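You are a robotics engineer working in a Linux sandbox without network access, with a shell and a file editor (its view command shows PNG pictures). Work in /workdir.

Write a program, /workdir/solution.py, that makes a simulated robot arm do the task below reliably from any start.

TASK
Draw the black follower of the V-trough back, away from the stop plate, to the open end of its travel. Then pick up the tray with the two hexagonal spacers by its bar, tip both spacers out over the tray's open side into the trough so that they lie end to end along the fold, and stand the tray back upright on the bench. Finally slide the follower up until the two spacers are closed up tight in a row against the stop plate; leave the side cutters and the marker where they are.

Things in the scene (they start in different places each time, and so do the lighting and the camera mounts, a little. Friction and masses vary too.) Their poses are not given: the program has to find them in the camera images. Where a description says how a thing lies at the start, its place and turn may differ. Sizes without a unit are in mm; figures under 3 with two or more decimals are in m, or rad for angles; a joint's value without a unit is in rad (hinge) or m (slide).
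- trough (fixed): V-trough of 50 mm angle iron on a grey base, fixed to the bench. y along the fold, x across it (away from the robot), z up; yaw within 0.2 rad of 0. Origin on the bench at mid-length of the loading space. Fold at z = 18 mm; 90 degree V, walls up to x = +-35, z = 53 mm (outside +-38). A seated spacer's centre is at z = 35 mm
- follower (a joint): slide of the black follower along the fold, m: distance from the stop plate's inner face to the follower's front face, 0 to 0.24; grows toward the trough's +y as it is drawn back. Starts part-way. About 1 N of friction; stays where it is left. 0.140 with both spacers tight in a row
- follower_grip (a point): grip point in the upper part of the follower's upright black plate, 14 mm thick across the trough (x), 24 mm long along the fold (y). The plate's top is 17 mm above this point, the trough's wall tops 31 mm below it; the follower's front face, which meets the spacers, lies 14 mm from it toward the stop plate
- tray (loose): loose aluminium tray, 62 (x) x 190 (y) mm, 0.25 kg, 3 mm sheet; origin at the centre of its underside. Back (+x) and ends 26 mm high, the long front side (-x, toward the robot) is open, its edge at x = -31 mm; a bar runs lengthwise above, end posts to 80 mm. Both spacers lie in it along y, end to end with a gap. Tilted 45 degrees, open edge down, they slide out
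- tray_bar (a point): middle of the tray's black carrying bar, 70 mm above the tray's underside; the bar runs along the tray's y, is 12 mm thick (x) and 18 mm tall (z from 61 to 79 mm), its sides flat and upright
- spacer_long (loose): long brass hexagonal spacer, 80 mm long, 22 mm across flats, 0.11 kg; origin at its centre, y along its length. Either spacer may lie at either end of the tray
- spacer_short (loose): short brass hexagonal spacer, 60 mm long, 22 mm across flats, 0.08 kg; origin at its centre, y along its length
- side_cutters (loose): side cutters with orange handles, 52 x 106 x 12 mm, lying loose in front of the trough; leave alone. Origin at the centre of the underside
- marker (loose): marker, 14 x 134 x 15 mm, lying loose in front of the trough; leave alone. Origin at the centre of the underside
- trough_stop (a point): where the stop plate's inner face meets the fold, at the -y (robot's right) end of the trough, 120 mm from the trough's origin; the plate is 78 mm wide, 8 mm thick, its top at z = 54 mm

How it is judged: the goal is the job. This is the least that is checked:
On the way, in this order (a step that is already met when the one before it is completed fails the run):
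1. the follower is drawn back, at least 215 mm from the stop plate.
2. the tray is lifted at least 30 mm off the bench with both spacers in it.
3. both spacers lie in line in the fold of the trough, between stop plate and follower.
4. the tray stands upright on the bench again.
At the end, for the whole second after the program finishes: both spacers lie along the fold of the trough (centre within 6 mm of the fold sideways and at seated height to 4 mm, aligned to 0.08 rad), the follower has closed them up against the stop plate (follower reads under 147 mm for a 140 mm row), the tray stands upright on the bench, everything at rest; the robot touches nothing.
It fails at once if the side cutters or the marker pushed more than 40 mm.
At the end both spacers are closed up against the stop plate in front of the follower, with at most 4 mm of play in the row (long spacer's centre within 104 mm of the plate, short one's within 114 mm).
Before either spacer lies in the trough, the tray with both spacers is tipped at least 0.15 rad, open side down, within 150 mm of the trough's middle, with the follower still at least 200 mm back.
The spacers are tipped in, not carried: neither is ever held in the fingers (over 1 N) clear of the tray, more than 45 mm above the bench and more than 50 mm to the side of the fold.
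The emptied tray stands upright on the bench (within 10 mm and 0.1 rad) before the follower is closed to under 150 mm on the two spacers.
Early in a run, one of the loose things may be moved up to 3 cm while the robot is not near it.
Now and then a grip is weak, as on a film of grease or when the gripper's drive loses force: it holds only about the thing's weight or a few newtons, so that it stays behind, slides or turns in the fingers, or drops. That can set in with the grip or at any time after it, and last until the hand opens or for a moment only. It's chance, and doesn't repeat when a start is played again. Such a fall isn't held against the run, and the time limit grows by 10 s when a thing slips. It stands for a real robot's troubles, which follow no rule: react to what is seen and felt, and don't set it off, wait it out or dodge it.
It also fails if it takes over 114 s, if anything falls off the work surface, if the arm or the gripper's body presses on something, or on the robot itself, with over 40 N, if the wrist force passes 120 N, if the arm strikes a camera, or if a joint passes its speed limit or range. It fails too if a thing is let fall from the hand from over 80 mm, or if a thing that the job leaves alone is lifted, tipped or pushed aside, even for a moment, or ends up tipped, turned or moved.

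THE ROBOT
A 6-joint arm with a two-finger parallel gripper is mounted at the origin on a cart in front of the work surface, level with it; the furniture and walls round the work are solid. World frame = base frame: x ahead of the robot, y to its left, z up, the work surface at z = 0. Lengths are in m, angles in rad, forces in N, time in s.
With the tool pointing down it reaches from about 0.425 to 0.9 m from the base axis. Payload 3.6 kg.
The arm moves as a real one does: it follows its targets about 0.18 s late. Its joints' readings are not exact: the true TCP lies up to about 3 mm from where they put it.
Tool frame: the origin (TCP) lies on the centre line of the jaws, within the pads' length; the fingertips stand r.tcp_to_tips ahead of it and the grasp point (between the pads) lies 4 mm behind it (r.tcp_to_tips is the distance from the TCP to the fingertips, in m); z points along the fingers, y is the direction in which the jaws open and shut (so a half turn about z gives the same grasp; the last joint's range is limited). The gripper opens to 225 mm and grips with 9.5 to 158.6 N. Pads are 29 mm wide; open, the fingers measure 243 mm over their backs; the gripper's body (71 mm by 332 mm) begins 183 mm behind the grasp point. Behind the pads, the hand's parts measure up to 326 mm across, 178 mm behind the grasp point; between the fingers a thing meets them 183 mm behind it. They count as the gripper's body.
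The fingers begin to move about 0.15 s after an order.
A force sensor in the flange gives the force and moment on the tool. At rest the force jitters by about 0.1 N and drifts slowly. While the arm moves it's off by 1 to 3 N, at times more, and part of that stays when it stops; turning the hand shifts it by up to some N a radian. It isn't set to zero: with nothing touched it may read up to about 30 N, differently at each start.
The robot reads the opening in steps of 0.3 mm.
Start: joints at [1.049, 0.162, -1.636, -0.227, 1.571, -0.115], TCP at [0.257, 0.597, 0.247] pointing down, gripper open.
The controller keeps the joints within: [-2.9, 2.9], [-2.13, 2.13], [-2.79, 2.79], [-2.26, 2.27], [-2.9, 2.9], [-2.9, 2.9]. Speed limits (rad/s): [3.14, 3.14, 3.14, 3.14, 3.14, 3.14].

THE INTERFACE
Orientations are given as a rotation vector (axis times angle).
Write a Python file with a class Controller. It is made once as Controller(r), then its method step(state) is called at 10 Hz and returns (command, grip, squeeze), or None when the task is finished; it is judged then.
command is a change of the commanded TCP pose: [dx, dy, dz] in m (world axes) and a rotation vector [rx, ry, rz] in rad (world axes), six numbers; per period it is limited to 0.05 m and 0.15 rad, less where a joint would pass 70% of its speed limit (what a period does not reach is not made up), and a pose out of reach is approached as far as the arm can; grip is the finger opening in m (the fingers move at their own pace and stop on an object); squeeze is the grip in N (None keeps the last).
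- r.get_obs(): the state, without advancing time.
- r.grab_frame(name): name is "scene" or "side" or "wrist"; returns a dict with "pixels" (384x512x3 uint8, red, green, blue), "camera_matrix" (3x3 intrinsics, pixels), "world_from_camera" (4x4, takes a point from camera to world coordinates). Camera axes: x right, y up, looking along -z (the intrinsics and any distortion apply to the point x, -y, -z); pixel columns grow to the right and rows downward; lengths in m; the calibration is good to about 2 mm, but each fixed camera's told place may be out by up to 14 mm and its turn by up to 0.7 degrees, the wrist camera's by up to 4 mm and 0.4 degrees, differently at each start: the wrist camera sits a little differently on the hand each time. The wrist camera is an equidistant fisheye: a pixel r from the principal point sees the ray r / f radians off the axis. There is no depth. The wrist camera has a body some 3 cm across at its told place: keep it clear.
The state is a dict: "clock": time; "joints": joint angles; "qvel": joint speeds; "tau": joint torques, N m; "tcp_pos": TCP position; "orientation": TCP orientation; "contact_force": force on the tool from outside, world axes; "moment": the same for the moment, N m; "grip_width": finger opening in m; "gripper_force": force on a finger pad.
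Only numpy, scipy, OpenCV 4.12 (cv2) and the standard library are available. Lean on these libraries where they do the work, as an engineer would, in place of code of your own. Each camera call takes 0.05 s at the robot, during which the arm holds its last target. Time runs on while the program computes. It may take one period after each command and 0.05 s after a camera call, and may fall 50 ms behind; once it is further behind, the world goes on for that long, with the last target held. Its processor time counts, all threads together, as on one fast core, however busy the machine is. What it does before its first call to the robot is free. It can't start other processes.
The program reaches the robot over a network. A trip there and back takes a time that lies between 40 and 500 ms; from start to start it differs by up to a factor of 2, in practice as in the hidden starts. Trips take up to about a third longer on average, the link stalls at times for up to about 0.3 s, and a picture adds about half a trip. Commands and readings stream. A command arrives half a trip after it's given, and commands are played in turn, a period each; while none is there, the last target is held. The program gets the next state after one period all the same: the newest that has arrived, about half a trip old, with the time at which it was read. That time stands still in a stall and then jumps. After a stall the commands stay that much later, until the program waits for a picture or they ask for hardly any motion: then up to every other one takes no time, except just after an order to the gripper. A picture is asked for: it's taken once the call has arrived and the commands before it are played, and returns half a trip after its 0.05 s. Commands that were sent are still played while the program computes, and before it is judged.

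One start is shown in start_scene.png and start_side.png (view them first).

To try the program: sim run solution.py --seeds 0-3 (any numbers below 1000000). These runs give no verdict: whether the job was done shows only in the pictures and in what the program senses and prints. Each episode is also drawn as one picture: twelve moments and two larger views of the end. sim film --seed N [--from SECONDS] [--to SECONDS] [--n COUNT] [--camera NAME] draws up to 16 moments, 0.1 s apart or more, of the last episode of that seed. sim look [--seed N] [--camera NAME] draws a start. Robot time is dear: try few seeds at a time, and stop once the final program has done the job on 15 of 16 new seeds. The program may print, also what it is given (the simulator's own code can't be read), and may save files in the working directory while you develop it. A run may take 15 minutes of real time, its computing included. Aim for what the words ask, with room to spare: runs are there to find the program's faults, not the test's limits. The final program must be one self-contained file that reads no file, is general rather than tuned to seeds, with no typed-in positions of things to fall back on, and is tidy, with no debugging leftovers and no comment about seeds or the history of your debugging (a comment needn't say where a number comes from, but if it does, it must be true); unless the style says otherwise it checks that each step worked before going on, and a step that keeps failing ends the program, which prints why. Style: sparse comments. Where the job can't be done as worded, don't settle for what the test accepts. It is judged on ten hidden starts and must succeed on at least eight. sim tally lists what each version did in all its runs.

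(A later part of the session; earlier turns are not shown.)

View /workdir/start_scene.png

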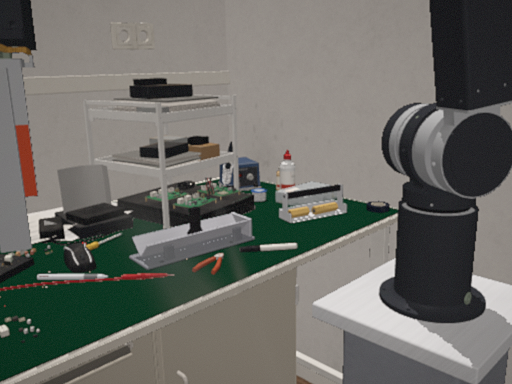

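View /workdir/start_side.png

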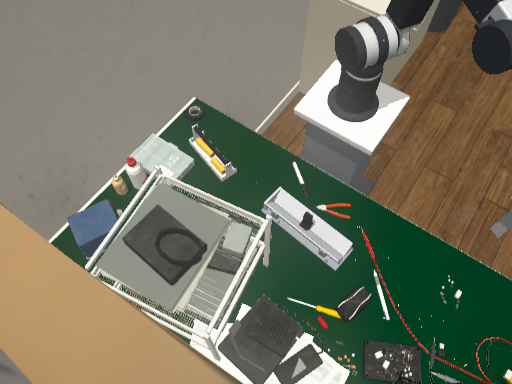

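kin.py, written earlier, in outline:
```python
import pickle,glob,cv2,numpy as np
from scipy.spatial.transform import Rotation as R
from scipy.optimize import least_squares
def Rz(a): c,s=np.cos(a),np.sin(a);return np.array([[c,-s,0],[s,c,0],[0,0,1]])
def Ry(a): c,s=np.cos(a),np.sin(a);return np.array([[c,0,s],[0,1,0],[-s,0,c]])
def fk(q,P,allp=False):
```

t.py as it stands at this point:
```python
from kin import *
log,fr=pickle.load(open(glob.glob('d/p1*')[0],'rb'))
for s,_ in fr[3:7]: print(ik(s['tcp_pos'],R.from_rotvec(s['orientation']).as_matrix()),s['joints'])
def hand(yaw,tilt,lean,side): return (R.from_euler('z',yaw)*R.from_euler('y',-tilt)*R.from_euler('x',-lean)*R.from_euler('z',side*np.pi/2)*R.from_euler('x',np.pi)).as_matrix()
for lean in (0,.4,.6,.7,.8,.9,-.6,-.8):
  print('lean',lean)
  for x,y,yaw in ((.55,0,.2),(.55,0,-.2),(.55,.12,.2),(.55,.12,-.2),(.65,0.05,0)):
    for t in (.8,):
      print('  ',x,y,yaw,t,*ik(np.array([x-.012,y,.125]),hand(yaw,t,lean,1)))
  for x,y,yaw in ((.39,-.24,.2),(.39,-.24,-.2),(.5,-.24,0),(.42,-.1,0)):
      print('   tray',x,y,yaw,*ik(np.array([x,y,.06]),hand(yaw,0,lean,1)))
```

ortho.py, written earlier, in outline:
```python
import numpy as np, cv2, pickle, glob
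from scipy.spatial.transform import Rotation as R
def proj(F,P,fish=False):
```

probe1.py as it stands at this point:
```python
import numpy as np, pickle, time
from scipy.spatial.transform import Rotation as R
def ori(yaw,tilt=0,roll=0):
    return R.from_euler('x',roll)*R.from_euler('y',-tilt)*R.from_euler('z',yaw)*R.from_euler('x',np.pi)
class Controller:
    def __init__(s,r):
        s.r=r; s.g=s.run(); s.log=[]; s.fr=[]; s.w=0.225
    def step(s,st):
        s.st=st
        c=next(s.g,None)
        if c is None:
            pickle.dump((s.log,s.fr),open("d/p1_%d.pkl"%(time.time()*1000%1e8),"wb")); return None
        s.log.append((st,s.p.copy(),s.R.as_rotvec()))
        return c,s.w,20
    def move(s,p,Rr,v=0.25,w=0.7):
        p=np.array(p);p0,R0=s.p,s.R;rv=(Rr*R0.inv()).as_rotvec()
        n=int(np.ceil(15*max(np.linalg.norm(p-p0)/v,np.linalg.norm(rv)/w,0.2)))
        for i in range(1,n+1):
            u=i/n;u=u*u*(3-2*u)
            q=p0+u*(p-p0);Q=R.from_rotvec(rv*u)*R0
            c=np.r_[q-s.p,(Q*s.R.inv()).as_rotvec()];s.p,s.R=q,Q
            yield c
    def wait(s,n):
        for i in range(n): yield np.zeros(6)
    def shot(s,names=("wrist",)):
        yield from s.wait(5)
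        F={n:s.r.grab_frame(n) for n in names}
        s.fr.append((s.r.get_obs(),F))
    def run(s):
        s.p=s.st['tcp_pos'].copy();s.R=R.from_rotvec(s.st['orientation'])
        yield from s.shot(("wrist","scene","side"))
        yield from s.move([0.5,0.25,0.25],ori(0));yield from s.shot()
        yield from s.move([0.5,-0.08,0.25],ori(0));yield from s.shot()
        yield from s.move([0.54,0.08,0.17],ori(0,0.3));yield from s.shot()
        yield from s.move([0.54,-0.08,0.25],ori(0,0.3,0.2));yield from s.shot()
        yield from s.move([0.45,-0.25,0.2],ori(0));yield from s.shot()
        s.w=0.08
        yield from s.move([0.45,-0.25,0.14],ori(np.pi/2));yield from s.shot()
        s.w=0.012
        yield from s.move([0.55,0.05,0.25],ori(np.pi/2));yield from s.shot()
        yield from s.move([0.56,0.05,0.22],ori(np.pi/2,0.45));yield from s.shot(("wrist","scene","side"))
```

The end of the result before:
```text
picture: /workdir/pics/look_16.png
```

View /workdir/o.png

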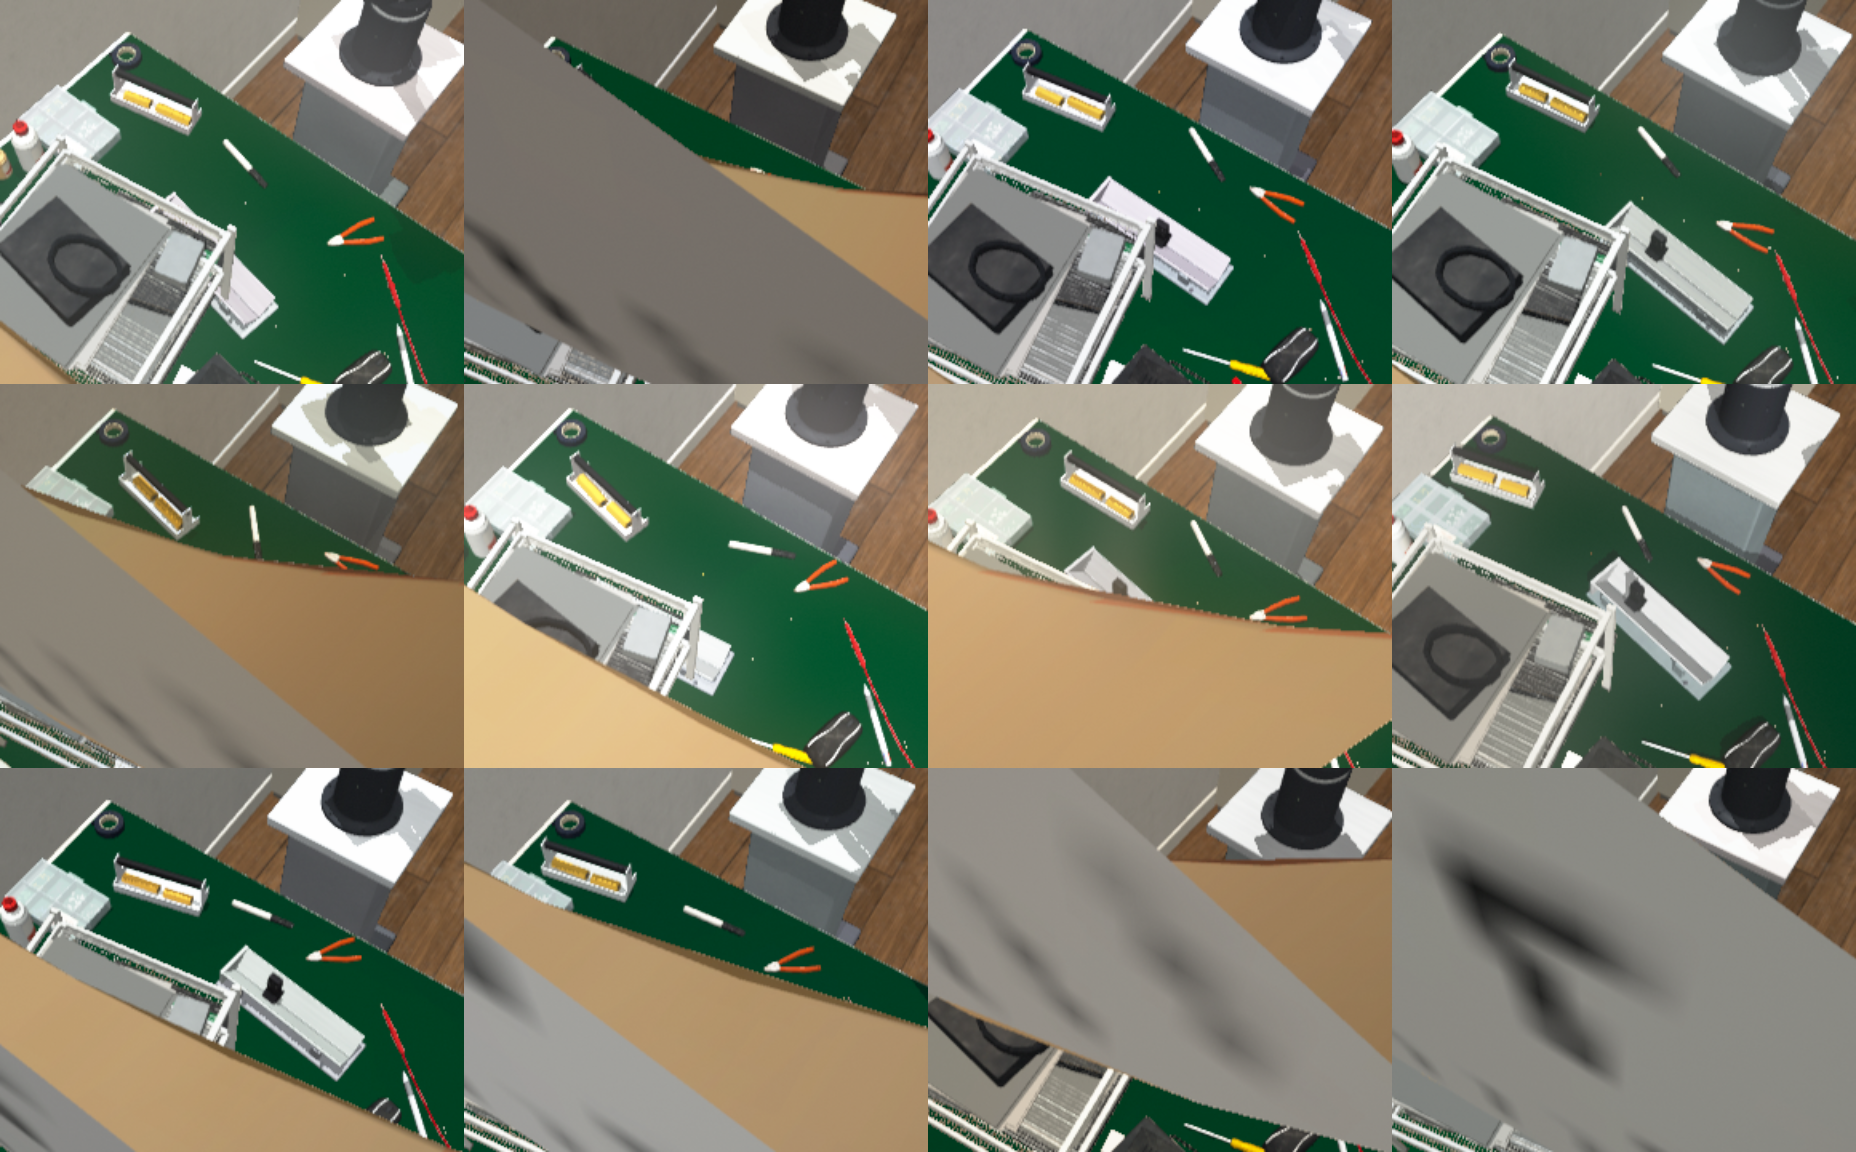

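```bash
cd /workdir; cat > t.py <<'E'
from kin import *
def hand(yaw,tilt,lean,side=1): return (R.from_euler('z',yaw)*R.from_euler('y',-tilt)*R.from_euler('x',-lean)*R.from_euler('z',side*np.pi/2)*R.from_euler('x',np.pi)).as_matrix()
def marg(p,Rm):
    q,j,D=ik(p,Rm); return min(2.79-abs(q[2]),(2.26-abs(q[3]))/3,2.9-abs(q[5]))
L=np.arange(-.9,1.11,.1)
print(' '*24,' '.join('%5.1f'%l for l in L))
for t in (.62,.79):
  print('tilt',t)
  for x in (.56,.59,.62):
   for y in (0,.1):
    for yaw in (-.2,0,.2):
      e=np.array([.015,0,.06])+Ry(-t)@[.031,0,.06]
      print('%5.2f %5.2f %5.2f       '%(x,y,yaw),' '.join('%5.2f'%marg(np.array([x,y,0])+Rz(yaw)@e,hand(yaw,t,l)) for l in L))
print('tray')
for x in (.39,.44,.49):
  for yaw in (-.3,0,.3):
      print('%5.2f %5.2f %5.2f       '%(x,-.25,yaw),' '.join('%5.2f'%marg(np.array([x,-.25,.06]),hand(yaw,0,l)) for l in L))
for x,y,yaw in ((.45,-.2,-.5),(.5,-.2,-.4),(.5,-.2,0),(.48,0,0),(.48,.05,0)):
      print('%5.2f %5.2f %5.2f       '%(x,y,yaw),' '.join('%5.2f'%marg(np.array([x,y,.06]),hand(yaw,0,l)) for l in L))
E
python3 t.py
cat > t2.py <<'E'
from ortho import *
log,fr=pickle.load(open(glob.glob('d/p1*')[0],'rb'))
o=[ortho(fr[i][1]['wrist'],z,.3,.85,-.55,.35,.001,True,.05) for i,z in ((2,0),(2,.053),(1,.053),(5,0))]
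cv2.imwrite("o.png",np.vstack([np.hstack(o[:2]),np.hstack(o[2:])]))
E
python3 t2.py
```

View /workdir/o.png

```text
                          -0.9  -0.8  -0.7  -0.6  -0.5  -0.4  -0.3  -0.2  -0.1  -0.0   0.1   0.2   0.3   0.4   0.5   0.6   0.7   0.8   0.9   1.0   1.1
tilt 0.62
 0.56  0.00 -0.20         0.24  0.12  0.04 -0.02 -0.06 -0.09 -0.10 -0.12 -0.11 -0.09 -0.05 -0.00  0.05  0.12  0.19  0.27  0.36  0.45  0.55  0.66  0.75
 0.56  0.00  0.00         0.01  0.17  0.27  0.17  0.08  0.02 -0.03 -0.05 -0.07 -0.10 -0.10 -0.09 -0.07 -0.03  0.02  0.08  0.15  0.23  0.33  0.45  0.58
 0.56  0.00  0.20        -0.20 -0.08  0.05  0.18  0.27  0.17  0.09  0.02 -0.03 -0.06 -0.11 -0.14 -0.16 -0.16 -0.14 -0.11 -0.07 -0.02  0.05  0.14  0.26
 0.56  0.10 -0.20         0.01 -0.05 -0.08 -0.14 -0.17 -0.18 -0.16 -0.13 -0.08 -0.03  0.04  0.10  0.18  0.25  0.33  0.42  0.51  0.60  0.69  0.73  0.64
 0.56  0.10  0.00         0.28  0.17  0.08  0.02 -0.02 -0.05 -0.07 -0.09 -0.09 -0.07 -0.04 -0.00  0.05  0.10  0.17  0.25  0.33  0.43  0.53  0.63  0.74
 0.56  0.10  0.20         0.00  0.15  0.30  0.21  0.12  0.06  0.01 -0.02 -0.04 -0.08 -0.09 -0.08 -0.07 -0.03  0.01  0.06  0.12  0.20  0.30  0.41  0.54
 0.59  0.00 -0.20         0.28  0.18  0.11  0.06  0.03 -0.02 -0.05 -0.06 -0.06 -0.04 -0.01  0.03  0.08  0.13  0.20  0.27  0.35  0.44  0.54  0.65  0.75
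 0.59  0.00  0.00         0.07  0.23  0.32  0.23  0.15  0.10  0.06  0.02 -0.02 -0.04 -0.05 -0.04 -0.03  0.00  0.04  0.09  0.15  0.23  0.32  0.43  0.56
 0.59  0.00  0.20        -0.16 -0.03  0.10  0.23  0.33  0.24  0.16  0.11  0.06 -0.00 -0.05 -0.08 -0.10 -0.10 -0.09 -0.07 -0.04  0.01  0.06  0.14  0.24
 0.59  0.10 -0.20         0.09  0.04 -0.03 -0.08 -0.10 -0.11 -0.10 -0.07 -0.04  0.01  0.06  0.12  0.18  0.25  0.33  0.41  0.50  0.59  0.68  0.73  0.64
 0.59  0.10  0.00         0.34  0.23  0.16  0.11  0.06  0.01 -0.02 -0.04 -0.04 -0.03 -0.01  0.03  0.07  0.12  0.18  0.24  0.32  0.41  0.51  0.62  0.73
 0.59  0.10  0.20         0.04  0.20  0.35  0.28  0.20  0.14  0.10  0.04 -0.00 -0.03 -0.04 -0.04 -0.03 -0.01  0.03  0.07  0.12  0.19  0.28  0.39  0.51
 0.62  0.00 -0.20         0.33  0.24  0.17  0.10  0.05  0.01 -0.01 -0.02 -0.02 -0.00  0.02  0.06  0.10  0.15  0.21  0.27  0.35  0.44  0.54  0.65  0.75
 0.62  0.00  0.00         0.13  0.29  0.38  0.29  0.21  0.15  0.09  0.04  0.01 -0.01 -0.01 -0.01  0.01  0.03  0.07  0.11  0.16  0.23  0.32  0.42  0.55
 0.62  0.00  0.20        -0.12  0.02  0.15  0.28  0.38  0.29  0.21  0.14  0.08  0.03 -0.01 -0.04 -0.06 -0.06 -0.05 -0.04 -0.01  0.02  0.07  0.14  0.23
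 0.62  0.10 -0.20         0.13  0.05 -0.00 -0.04 -0.06 -0.06 -0.05 -0.03 -0.00  0.04  0.08  0.13  0.19  0.26  0.33  0.41  0.49  0.58  0.68  0.73  0.64
 0.62  0.10  0.00         0.40  0.30  0.21  0.14  0.08  0.04  0.01 -0.00 -0.00  0.00  0.02  0.05  0.09  0.13  0.18  0.24  0.32  0.40  0.50  0.61  0.72
 0.62  0.10  0.20         0.09  0.24  0.39  0.33  0.25  0.18  0.12  0.07  0.03  0.01 -0.01 -0.01  0.00  0.02  0.05  0.08  0.13  0.19  0.27  0.36  0.49
tilt 0.79
 0.56  0.00 -0.20         0.10 -0.04 -0.14 -0.24 -0.37 -0.43 -0.46 -0.46 -0.43 -0.38 -0.32 -0.26 -0.18 -0.09  0.01  0.12  0.24  0.37  0.51  0.64  0.75
 0.56  0.00  0.00        -0.19 -0.02  0.12 -0.01 -0.11 -0.17 -0.32 -0.40 -0.43 -0.43 -0.41 -0.37 -0.32 -0.27 -0.20 -0.12 -0.03  0.08  0.21  0.36  0.53
 0.56  0.00  0.20        -0.07 -0.20 -0.14  0.01  0.11 -0.01 -0.10 -0.18 -0.32 -0.41 -0.44 -0.44 -0.42 -0.39 -0.35 -0.30 -0.25 -0.18 -0.11 -0.01  0.14
 0.56  0.10 -0.20        -0.12 -0.26 -0.36 -0.42 -0.45 -0.45 -0.44 -0.40 -0.34 -0.27 -0.19 -0.10 -0.00  0.10  0.22  0.34  0.45  0.57  0.68  0.73  0.64
 0.56  0.10  0.00         0.12  0.01 -0.09 -0.16 -0.29 -0.37 -0.40 -0.41 -0.40 -0.36 -0.31 -0.25 -0.18 -0.10 -0.01  0.09  0.21  0.34  0.48  0.61  0.74
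 0.56  0.10  0.20        -0.20 -0.03  0.15  0.04 -0.06 -0.12 -0.25 -0.33 -0.38 -0.39 -0.38 -0.35 -0.31 -0.26 -0.20 -0.14 -0.06  0.04  0.17  0.32  0.50
 0.59  0.00 -0.20         0.14  0.03 -0.03 -0.16 -0.25 -0.30 -0.33 -0.34 -0.32 -0.29 -0.25 -0.19 -0.13 -0.05  0.03  0.13  0.24  0.36  0.49  0.63  0.75
 0.59  0.00  0.00        -0.12  0.07  0.16  0.06 -0.01 -0.11 -0.20 -0.27 -0.31 -0.32 -0.31 -0.29 -0.25 -0.21 -0.15 -0.09 -0.01  0.08  0.20  0.35  0.52
 0.59  0.00  0.20        -0.11 -0.23 -0.08  0.08  0.17  0.07 -0.01 -0.11 -0.21 -0.28 -0.32 -0.34 -0.33 -0.31 -0.28 -0.25 -0.20 -0.15 -0.09 -0.00  0.12
 0.59  0.10 -0.20        -0.07 -0.18 -0.26 -0.31 -0.34 -0.35 -0.34 -0.31 -0.27 -0.21 -0.14 -0.07  0.02  0.11  0.21  0.32  0.43  0.55  0.66  0.74  0.64
 0.59  0.10  0.00         0.20  0.08  0.01 -0.10 -0.19 -0.25 -0.29 -0.30 -0.30 -0.28 -0.24 -0.19 -0.14 -0.07  0.00  0.09  0.20  0.32  0.45  0.59  0.72
 0.59  0.10  0.20        -0.14  0.04  0.22  0.11  0.03 -0.06 -0.16 -0.23 -0.27 -0.29 -0.29 -0.28 -0.25 -0.21 -0.16 -0.11 -0.04  0.04  0.15  0.29  0.46
 0.62  0.00 -0.20         0.19  0.10 -0.02 -0.11 -0.18 -0.22 -0.25 -0.26 -0.25 -0.22 -0.19 -0.14 -0.09 -0.02  0.05  0.14  0.24  0.35  0.48  0.62  0.75
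 0.62  0.00  0.00        -0.04  0.15  0.22  0.14  0.03 -0.07 -0.14 -0.19 -0.23 -0.24 -0.24 -0.22 -0.19 -0.16 -0.11 -0.06  0.01  0.09  0.19  0.33  0.49
 0.62  0.00  0.20        -0.16 -0.17 -0.01  0.15  0.23  0.15  0.04 -0.06 -0.14 -0.20 -0.24 -0.26 -0.26 -0.25 -0.23 -0.20 -0.16 -0.12 -0.07  0.00  0.11
 0.62  0.10 -0.20        -0.05 -0.14 -0.20 -0.24 -0.26 -0.27 -0.27 -0.24 -0.21 -0.16 -0.10 -0.04  0.03  0.11  0.21  0.31  0.42  0.54  0.65  0.74  0.64
 0.62  0.10  0.00         0.26  0.16  0.04 -0.06 -0.13 -0.18 -0.22 -0.23 -0.23 -0.21 -0.19 -0.15 -0.10 -0.05  0.02  0.10  0.19  0.30  0.43  0.57  0.70
 0.62  0.10  0.20        -0.09  0.10  0.28  0.19  0.08 -0.02 -0.10 -0.16 -0.20 -0.22 -0.23 -0.22 -0.20 -0.17 -0.13 -0.08 -0.03  0.04  0.14  0.26  0.42
tray
 0.39 -0.25 -0.30         0.23  0.31  0.38  0.45  0.52  0.54  0.48  0.42  0.37  0.32  0.29  0.26  0.23  0.22  0.21  0.21  0.23  0.25  0.28  0.32  0.39
 0.39 -0.25  0.00         0.09  0.14  0.20  0.25  0.30  0.36  0.42  0.48  0.40  0.32  0.25  0.18  0.12  0.07  0.02 -0.01 -0.03 -0.04 -0.04 -0.03 -0.01
 0.39 -0.25  0.30        -0.03 -0.00  0.03  0.07  0.10  0.14  0.18  0.21  0.26  0.30  0.22  0.12  0.03 -0.07 -0.15 -0.22 -0.37 -0.42 -0.42 -0.41 -0.40
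 0.44 -0.25 -0.30         0.30  0.37  0.45  0.53  0.60  0.58  0.55  0.51  0.47  0.43  0.40  0.38  0.36  0.35  0.35  0.35  0.37  0.39  0.42  0.47  0.53
 0.44 -0.25  0.00         0.14  0.20  0.25  0.31  0.37  0.43  0.49  0.54  0.50  0.43  0.36  0.30  0.25  0.20  0.17  0.14  0.12  0.11  0.11  0.12  0.14
 0.44 -0.25  0.30         0.00  0.04  0.08  0.12  0.16  0.20  0.24  0.28  0.32  0.36  0.33  0.24  0.15  0.08  0.01 -0.04 -0.13 -0.21 -0.26 -0.28 -0.29
 0.49 -0.25 -0.30         0.36  0.44  0.52  0.60  0.61  0.57  0.54  0.51  0.49  0.47  0.45  0.43  0.42  0.42  0.42  0.42  0.43  0.45  0.48  0.52  0.57
 0.49 -0.25  0.00         0.18  0.24  0.31  0.37  0.43  0.49  0.55  0.55  0.51  0.47  0.43  0.39  0.35  0.32  0.28  0.25  0.23  0.21  0.20  0.19  0.20
 0.49 -0.25  0.30         0.04  0.08  0.12  0.16  0.21  0.25  0.29  0.33  0.38  0.42  0.41  0.35  0.28  0.21  0.14  0.06 -0.02 -0.08 -0.14 -0.18 -0.20
 0.45 -0.20 -0.50         0.48  0.57  0.55  0.51  0.47  0.44  0.41  0.40  0.39  0.40  0.40  0.42  0.44  0.47  0.50  0.53  0.56  0.60  0.64  0.69  0.74
 0.50 -0.20 -0.40         0.48  0.58  0.62  0.59  0.56  0.53  0.51  0.49  0.47  0.46  0.46  0.46  0.46  0.47  0.49  0.51  0.54  0.57  0.61  0.66  0.71
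 0.50 -0.20  0.00         0.23  0.29  0.36  0.43  0.49  0.56  0.57  0.54  0.50  0.46  0.43  0.40  0.37  0.34  0.32  0.30  0.29  0.29  0.29  0.31  0.34
 0.48  0.00  0.00         0.41  0.50  0.59  0.54  0.49  0.45  0.42  0.39  0.37  0.36  0.36  0.37  0.38  0.40  0.43  0.46  0.50  0.55  0.60  0.65  0.70
 0.48  0.05  0.00         0.48  0.57  0.52  0.47  0.43  0.40  0.38  0.37  0.37  0.37  0.38  0.40  0.43  0.46  0.50  0.54  0.57  0.61  0.65  0.70  0.75
```

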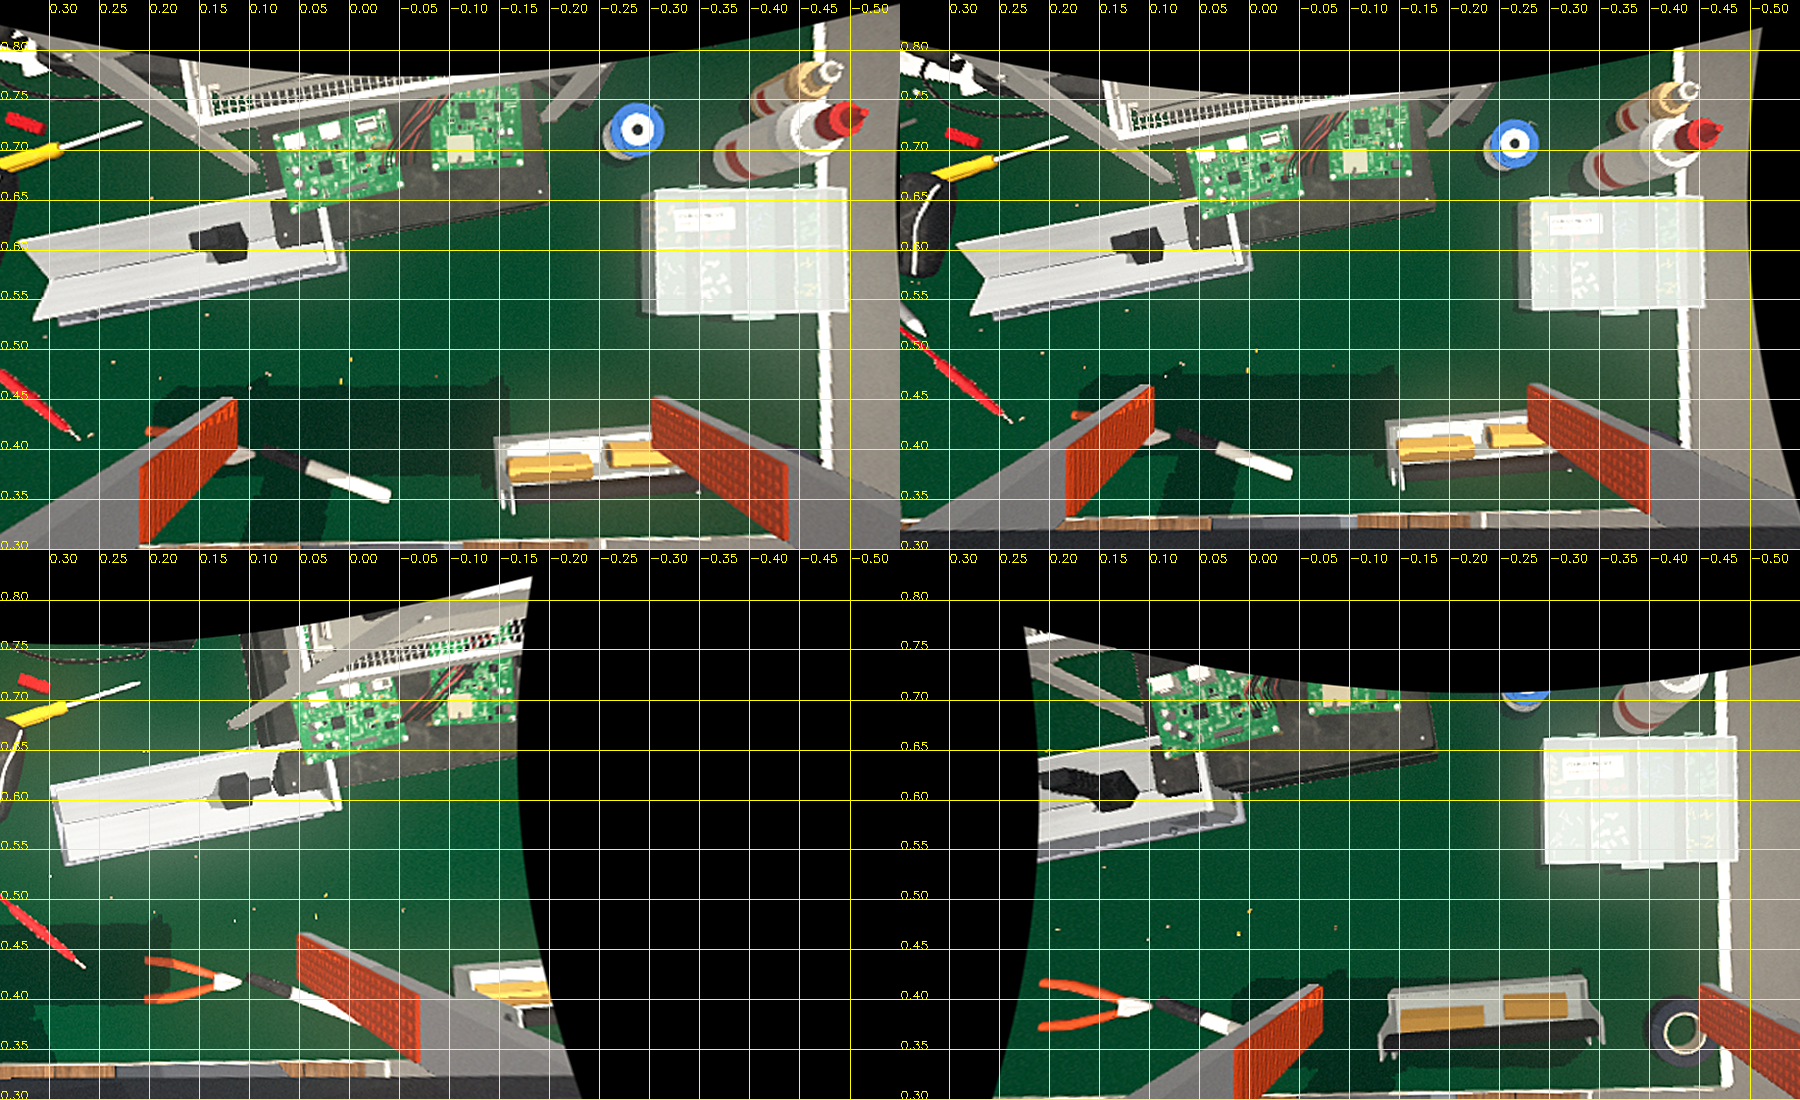

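```bash
cd /workdir; python3 - <<'E'
s=open('probe1.py').read()
s=s[:s.index('        yield from s.shot(("wrist","scene","side"))')].replace('d/p1_','d/p2_').replace('v=0.25,w=0.7','v=0.45,w=1.3').replace('s.wait(5)','s.wait(7)')
s+='''        yield from s.move([0.5,0.06,0.18],ori(0,0.1));yield from s.shot()
        yield from s.move([0.45,-0.25,0.2],ori(np.pi/2));yield from s.shot()
'''
open('probe2.py','w').write(s)
E
sim run probe2.py --seeds 0,2,4,5,8,9,10,14 | grep -v drawn; python3 -c "
import pickle,glob,cv2,numpy as np
ims=[]
for f in sorted(glob.glob('d/p2*')):
  log,fr=pickle.load(open(f,'rb'));ims+=[F['wrist']['pixels'][:300,:,::-1] for s,F in fr]
cv2.imwrite('o.png',np.vstack([np.hstack(ims[i:i+4]) for i in range(0,16,4)]))"
```

View /workdir/o.png

```text
seed 0: ran (7.8 s)
  peaks (forces smoothed over 0.04 s; joint_speed as a share of its limit): {'wrist_N': 2.49, 'joint_speed': 0.55}
seed 2: ran (7.83 s, 0.15 s of it while the program computed)
  peaks (forces smoothed over 0.04 s; joint_speed as a share of its limit): {'wrist_N': 2.24, 'joint_speed': 0.53}
seed 4: ran (7.86 s)
  peaks (forces smoothed over 0.04 s; joint_speed as a share of its limit): {'wrist_N': 3.12, 'joint_speed': 0.53}
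seed 5: ran (7.66 s)
  peaks (forces smoothed over 0.04 s; joint_speed as a share of its limit): {'wrist_N': 2.3, 'joint_speed': 0.54}
seed 8: ran (7.84 s, 0.2 s of it while the program computed)
  peaks (forces smoothed over 0.04 s; joint_speed as a share of its limit): {'wrist_N': 2.29, 'joint_speed': 0.55}
seed 9: ran (7.75 s, 0.23 s of it while the program computed)
  peaks (forces smoothed over 0.04 s; joint_speed as a share of its limit): {'wrist_N': 2.3, 'joint_speed': 0.55}
seed 10: ran (7.66 s)
  peaks (forces smoothed over 0.04 s; joint_speed as a share of its limit): {'wrist_N': 3.12, 'joint_speed': 0.55}
seed 14: ran (7.49 s)
  peaks (forces smoothed over 0.04 s; joint_speed as a share of its limit): {'wrist_N': 2.29, 'joint_speed': 0.53}
8 run
```

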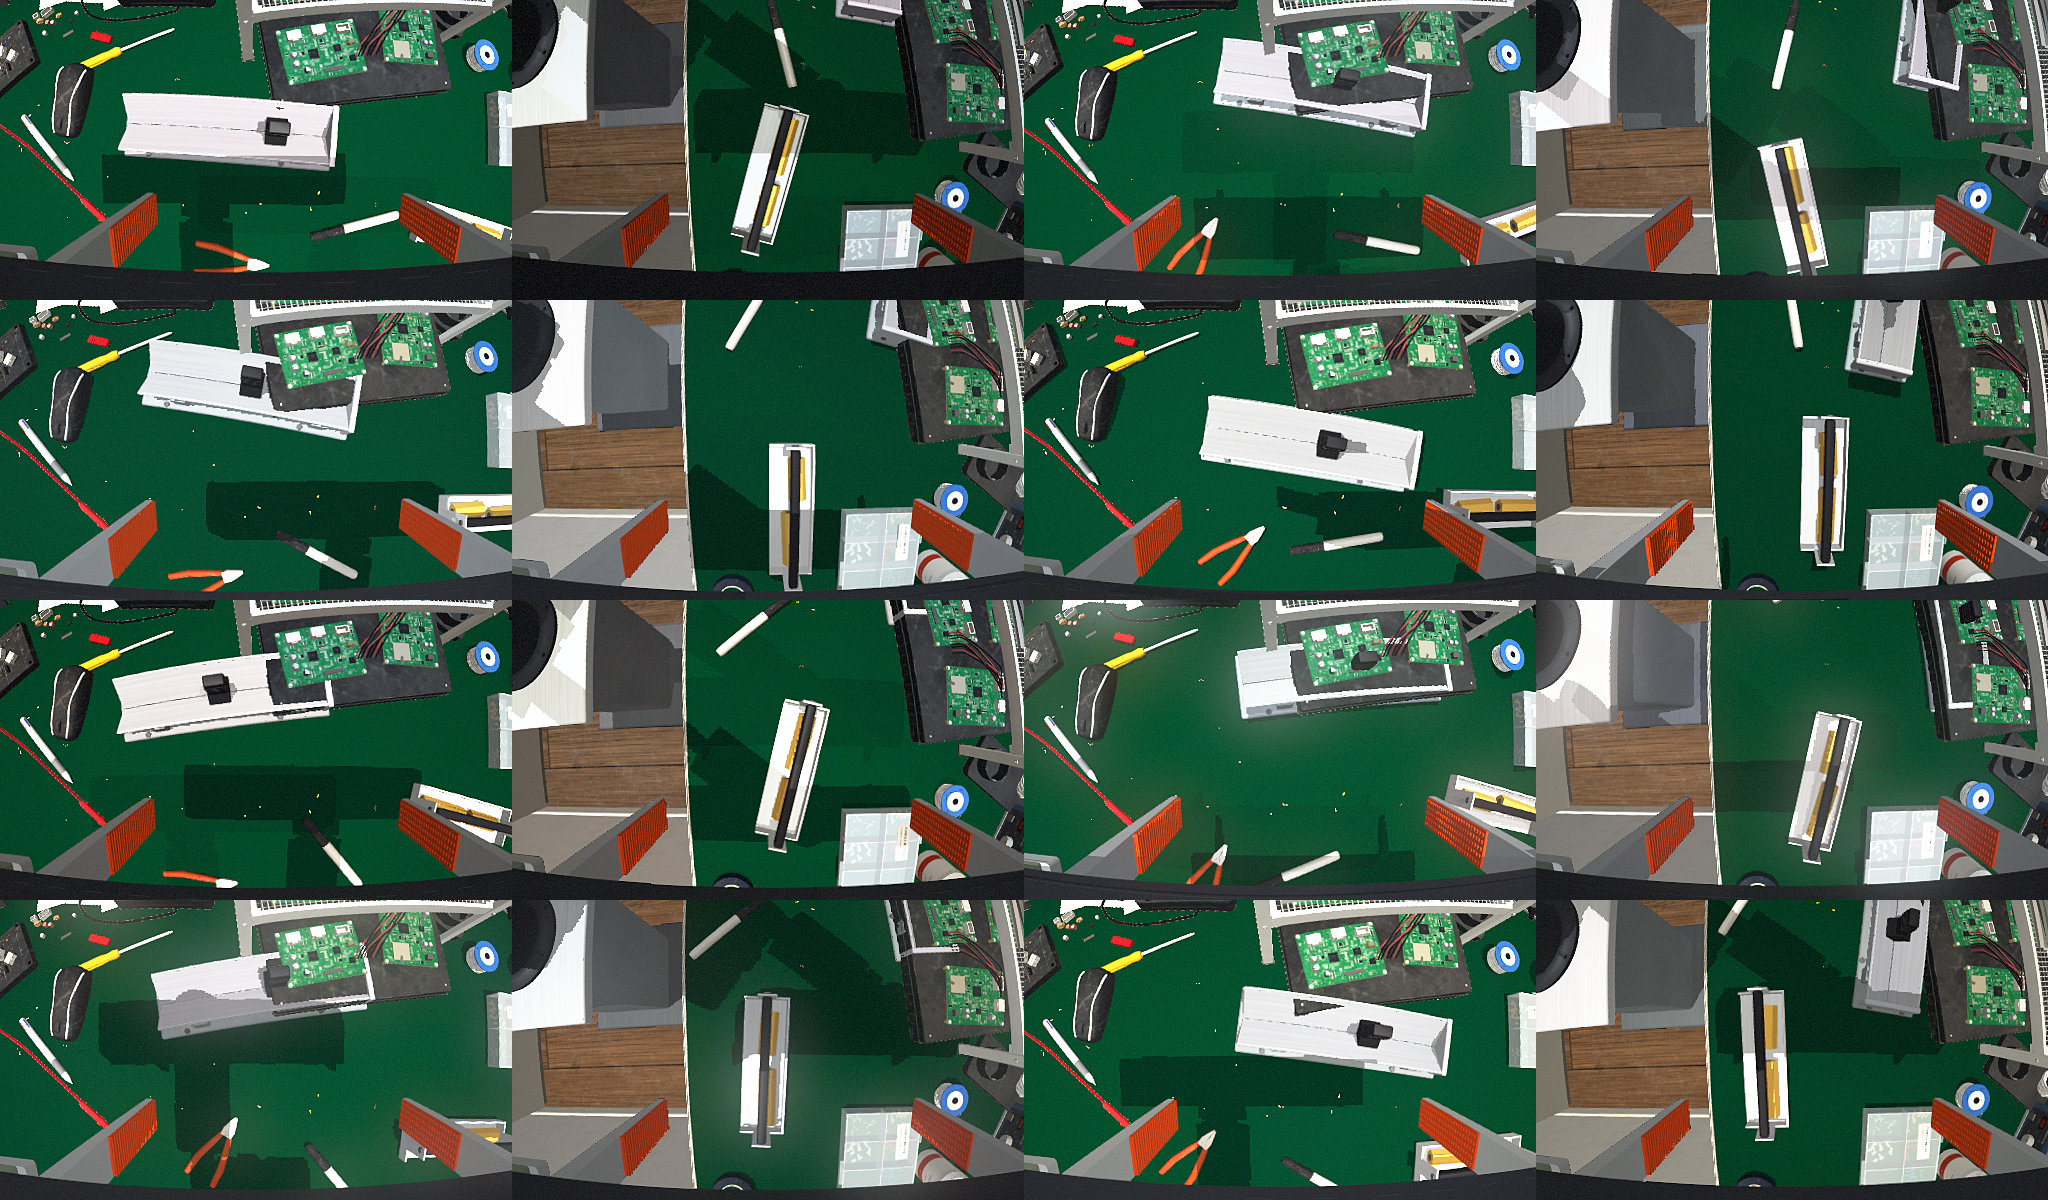

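```bash
cd /workdir; cat > t2.py <<'E'
from ortho import *
D=[pickle.load(open(f,'rb'))[1] for f in sorted(glob.glob('d/p2*'))]
o=[ortho(D[i][0][1]['wrist'],z,.5,.72,-.15,.27,.0005,True,.05) for i,z in ((0,.053),(0,.005),(5,.053),(1,.053))]
t=[ortho(D[i][1][1]['wrist'],z,.37,.55,-.37,-.09,.0005,True,.05) for i,z in ((3,0.0),(3,.026),(3,.079))]
cv2.imwrite("o.png",np.vstack([np.hstack(o[:2]),np.hstack(o[2:]),np.hstack(t)]))
E
python3 t2.py
```

View /workdir/o.png

```text
Traceback (most recent call last):
  File "/workdir/t2.py", line 5, in <module>
    cv2.imwrite("o.png",np.vstack([np.hstack(o[:2]),np.hstack(o[2:]),np.hstack(t)]))
                        ~~~~~~~~~^^^^^^^^^^^^^^^^^^^^^^^^^^^^^^^^^^^^^^^^^^^^^^^^^^
ValueError: all the input array dimensions except for the concatenation axis must match exactly, but along dimension 1, the array at index 0 has size 1682 and the array at index 2 has size 1680
```

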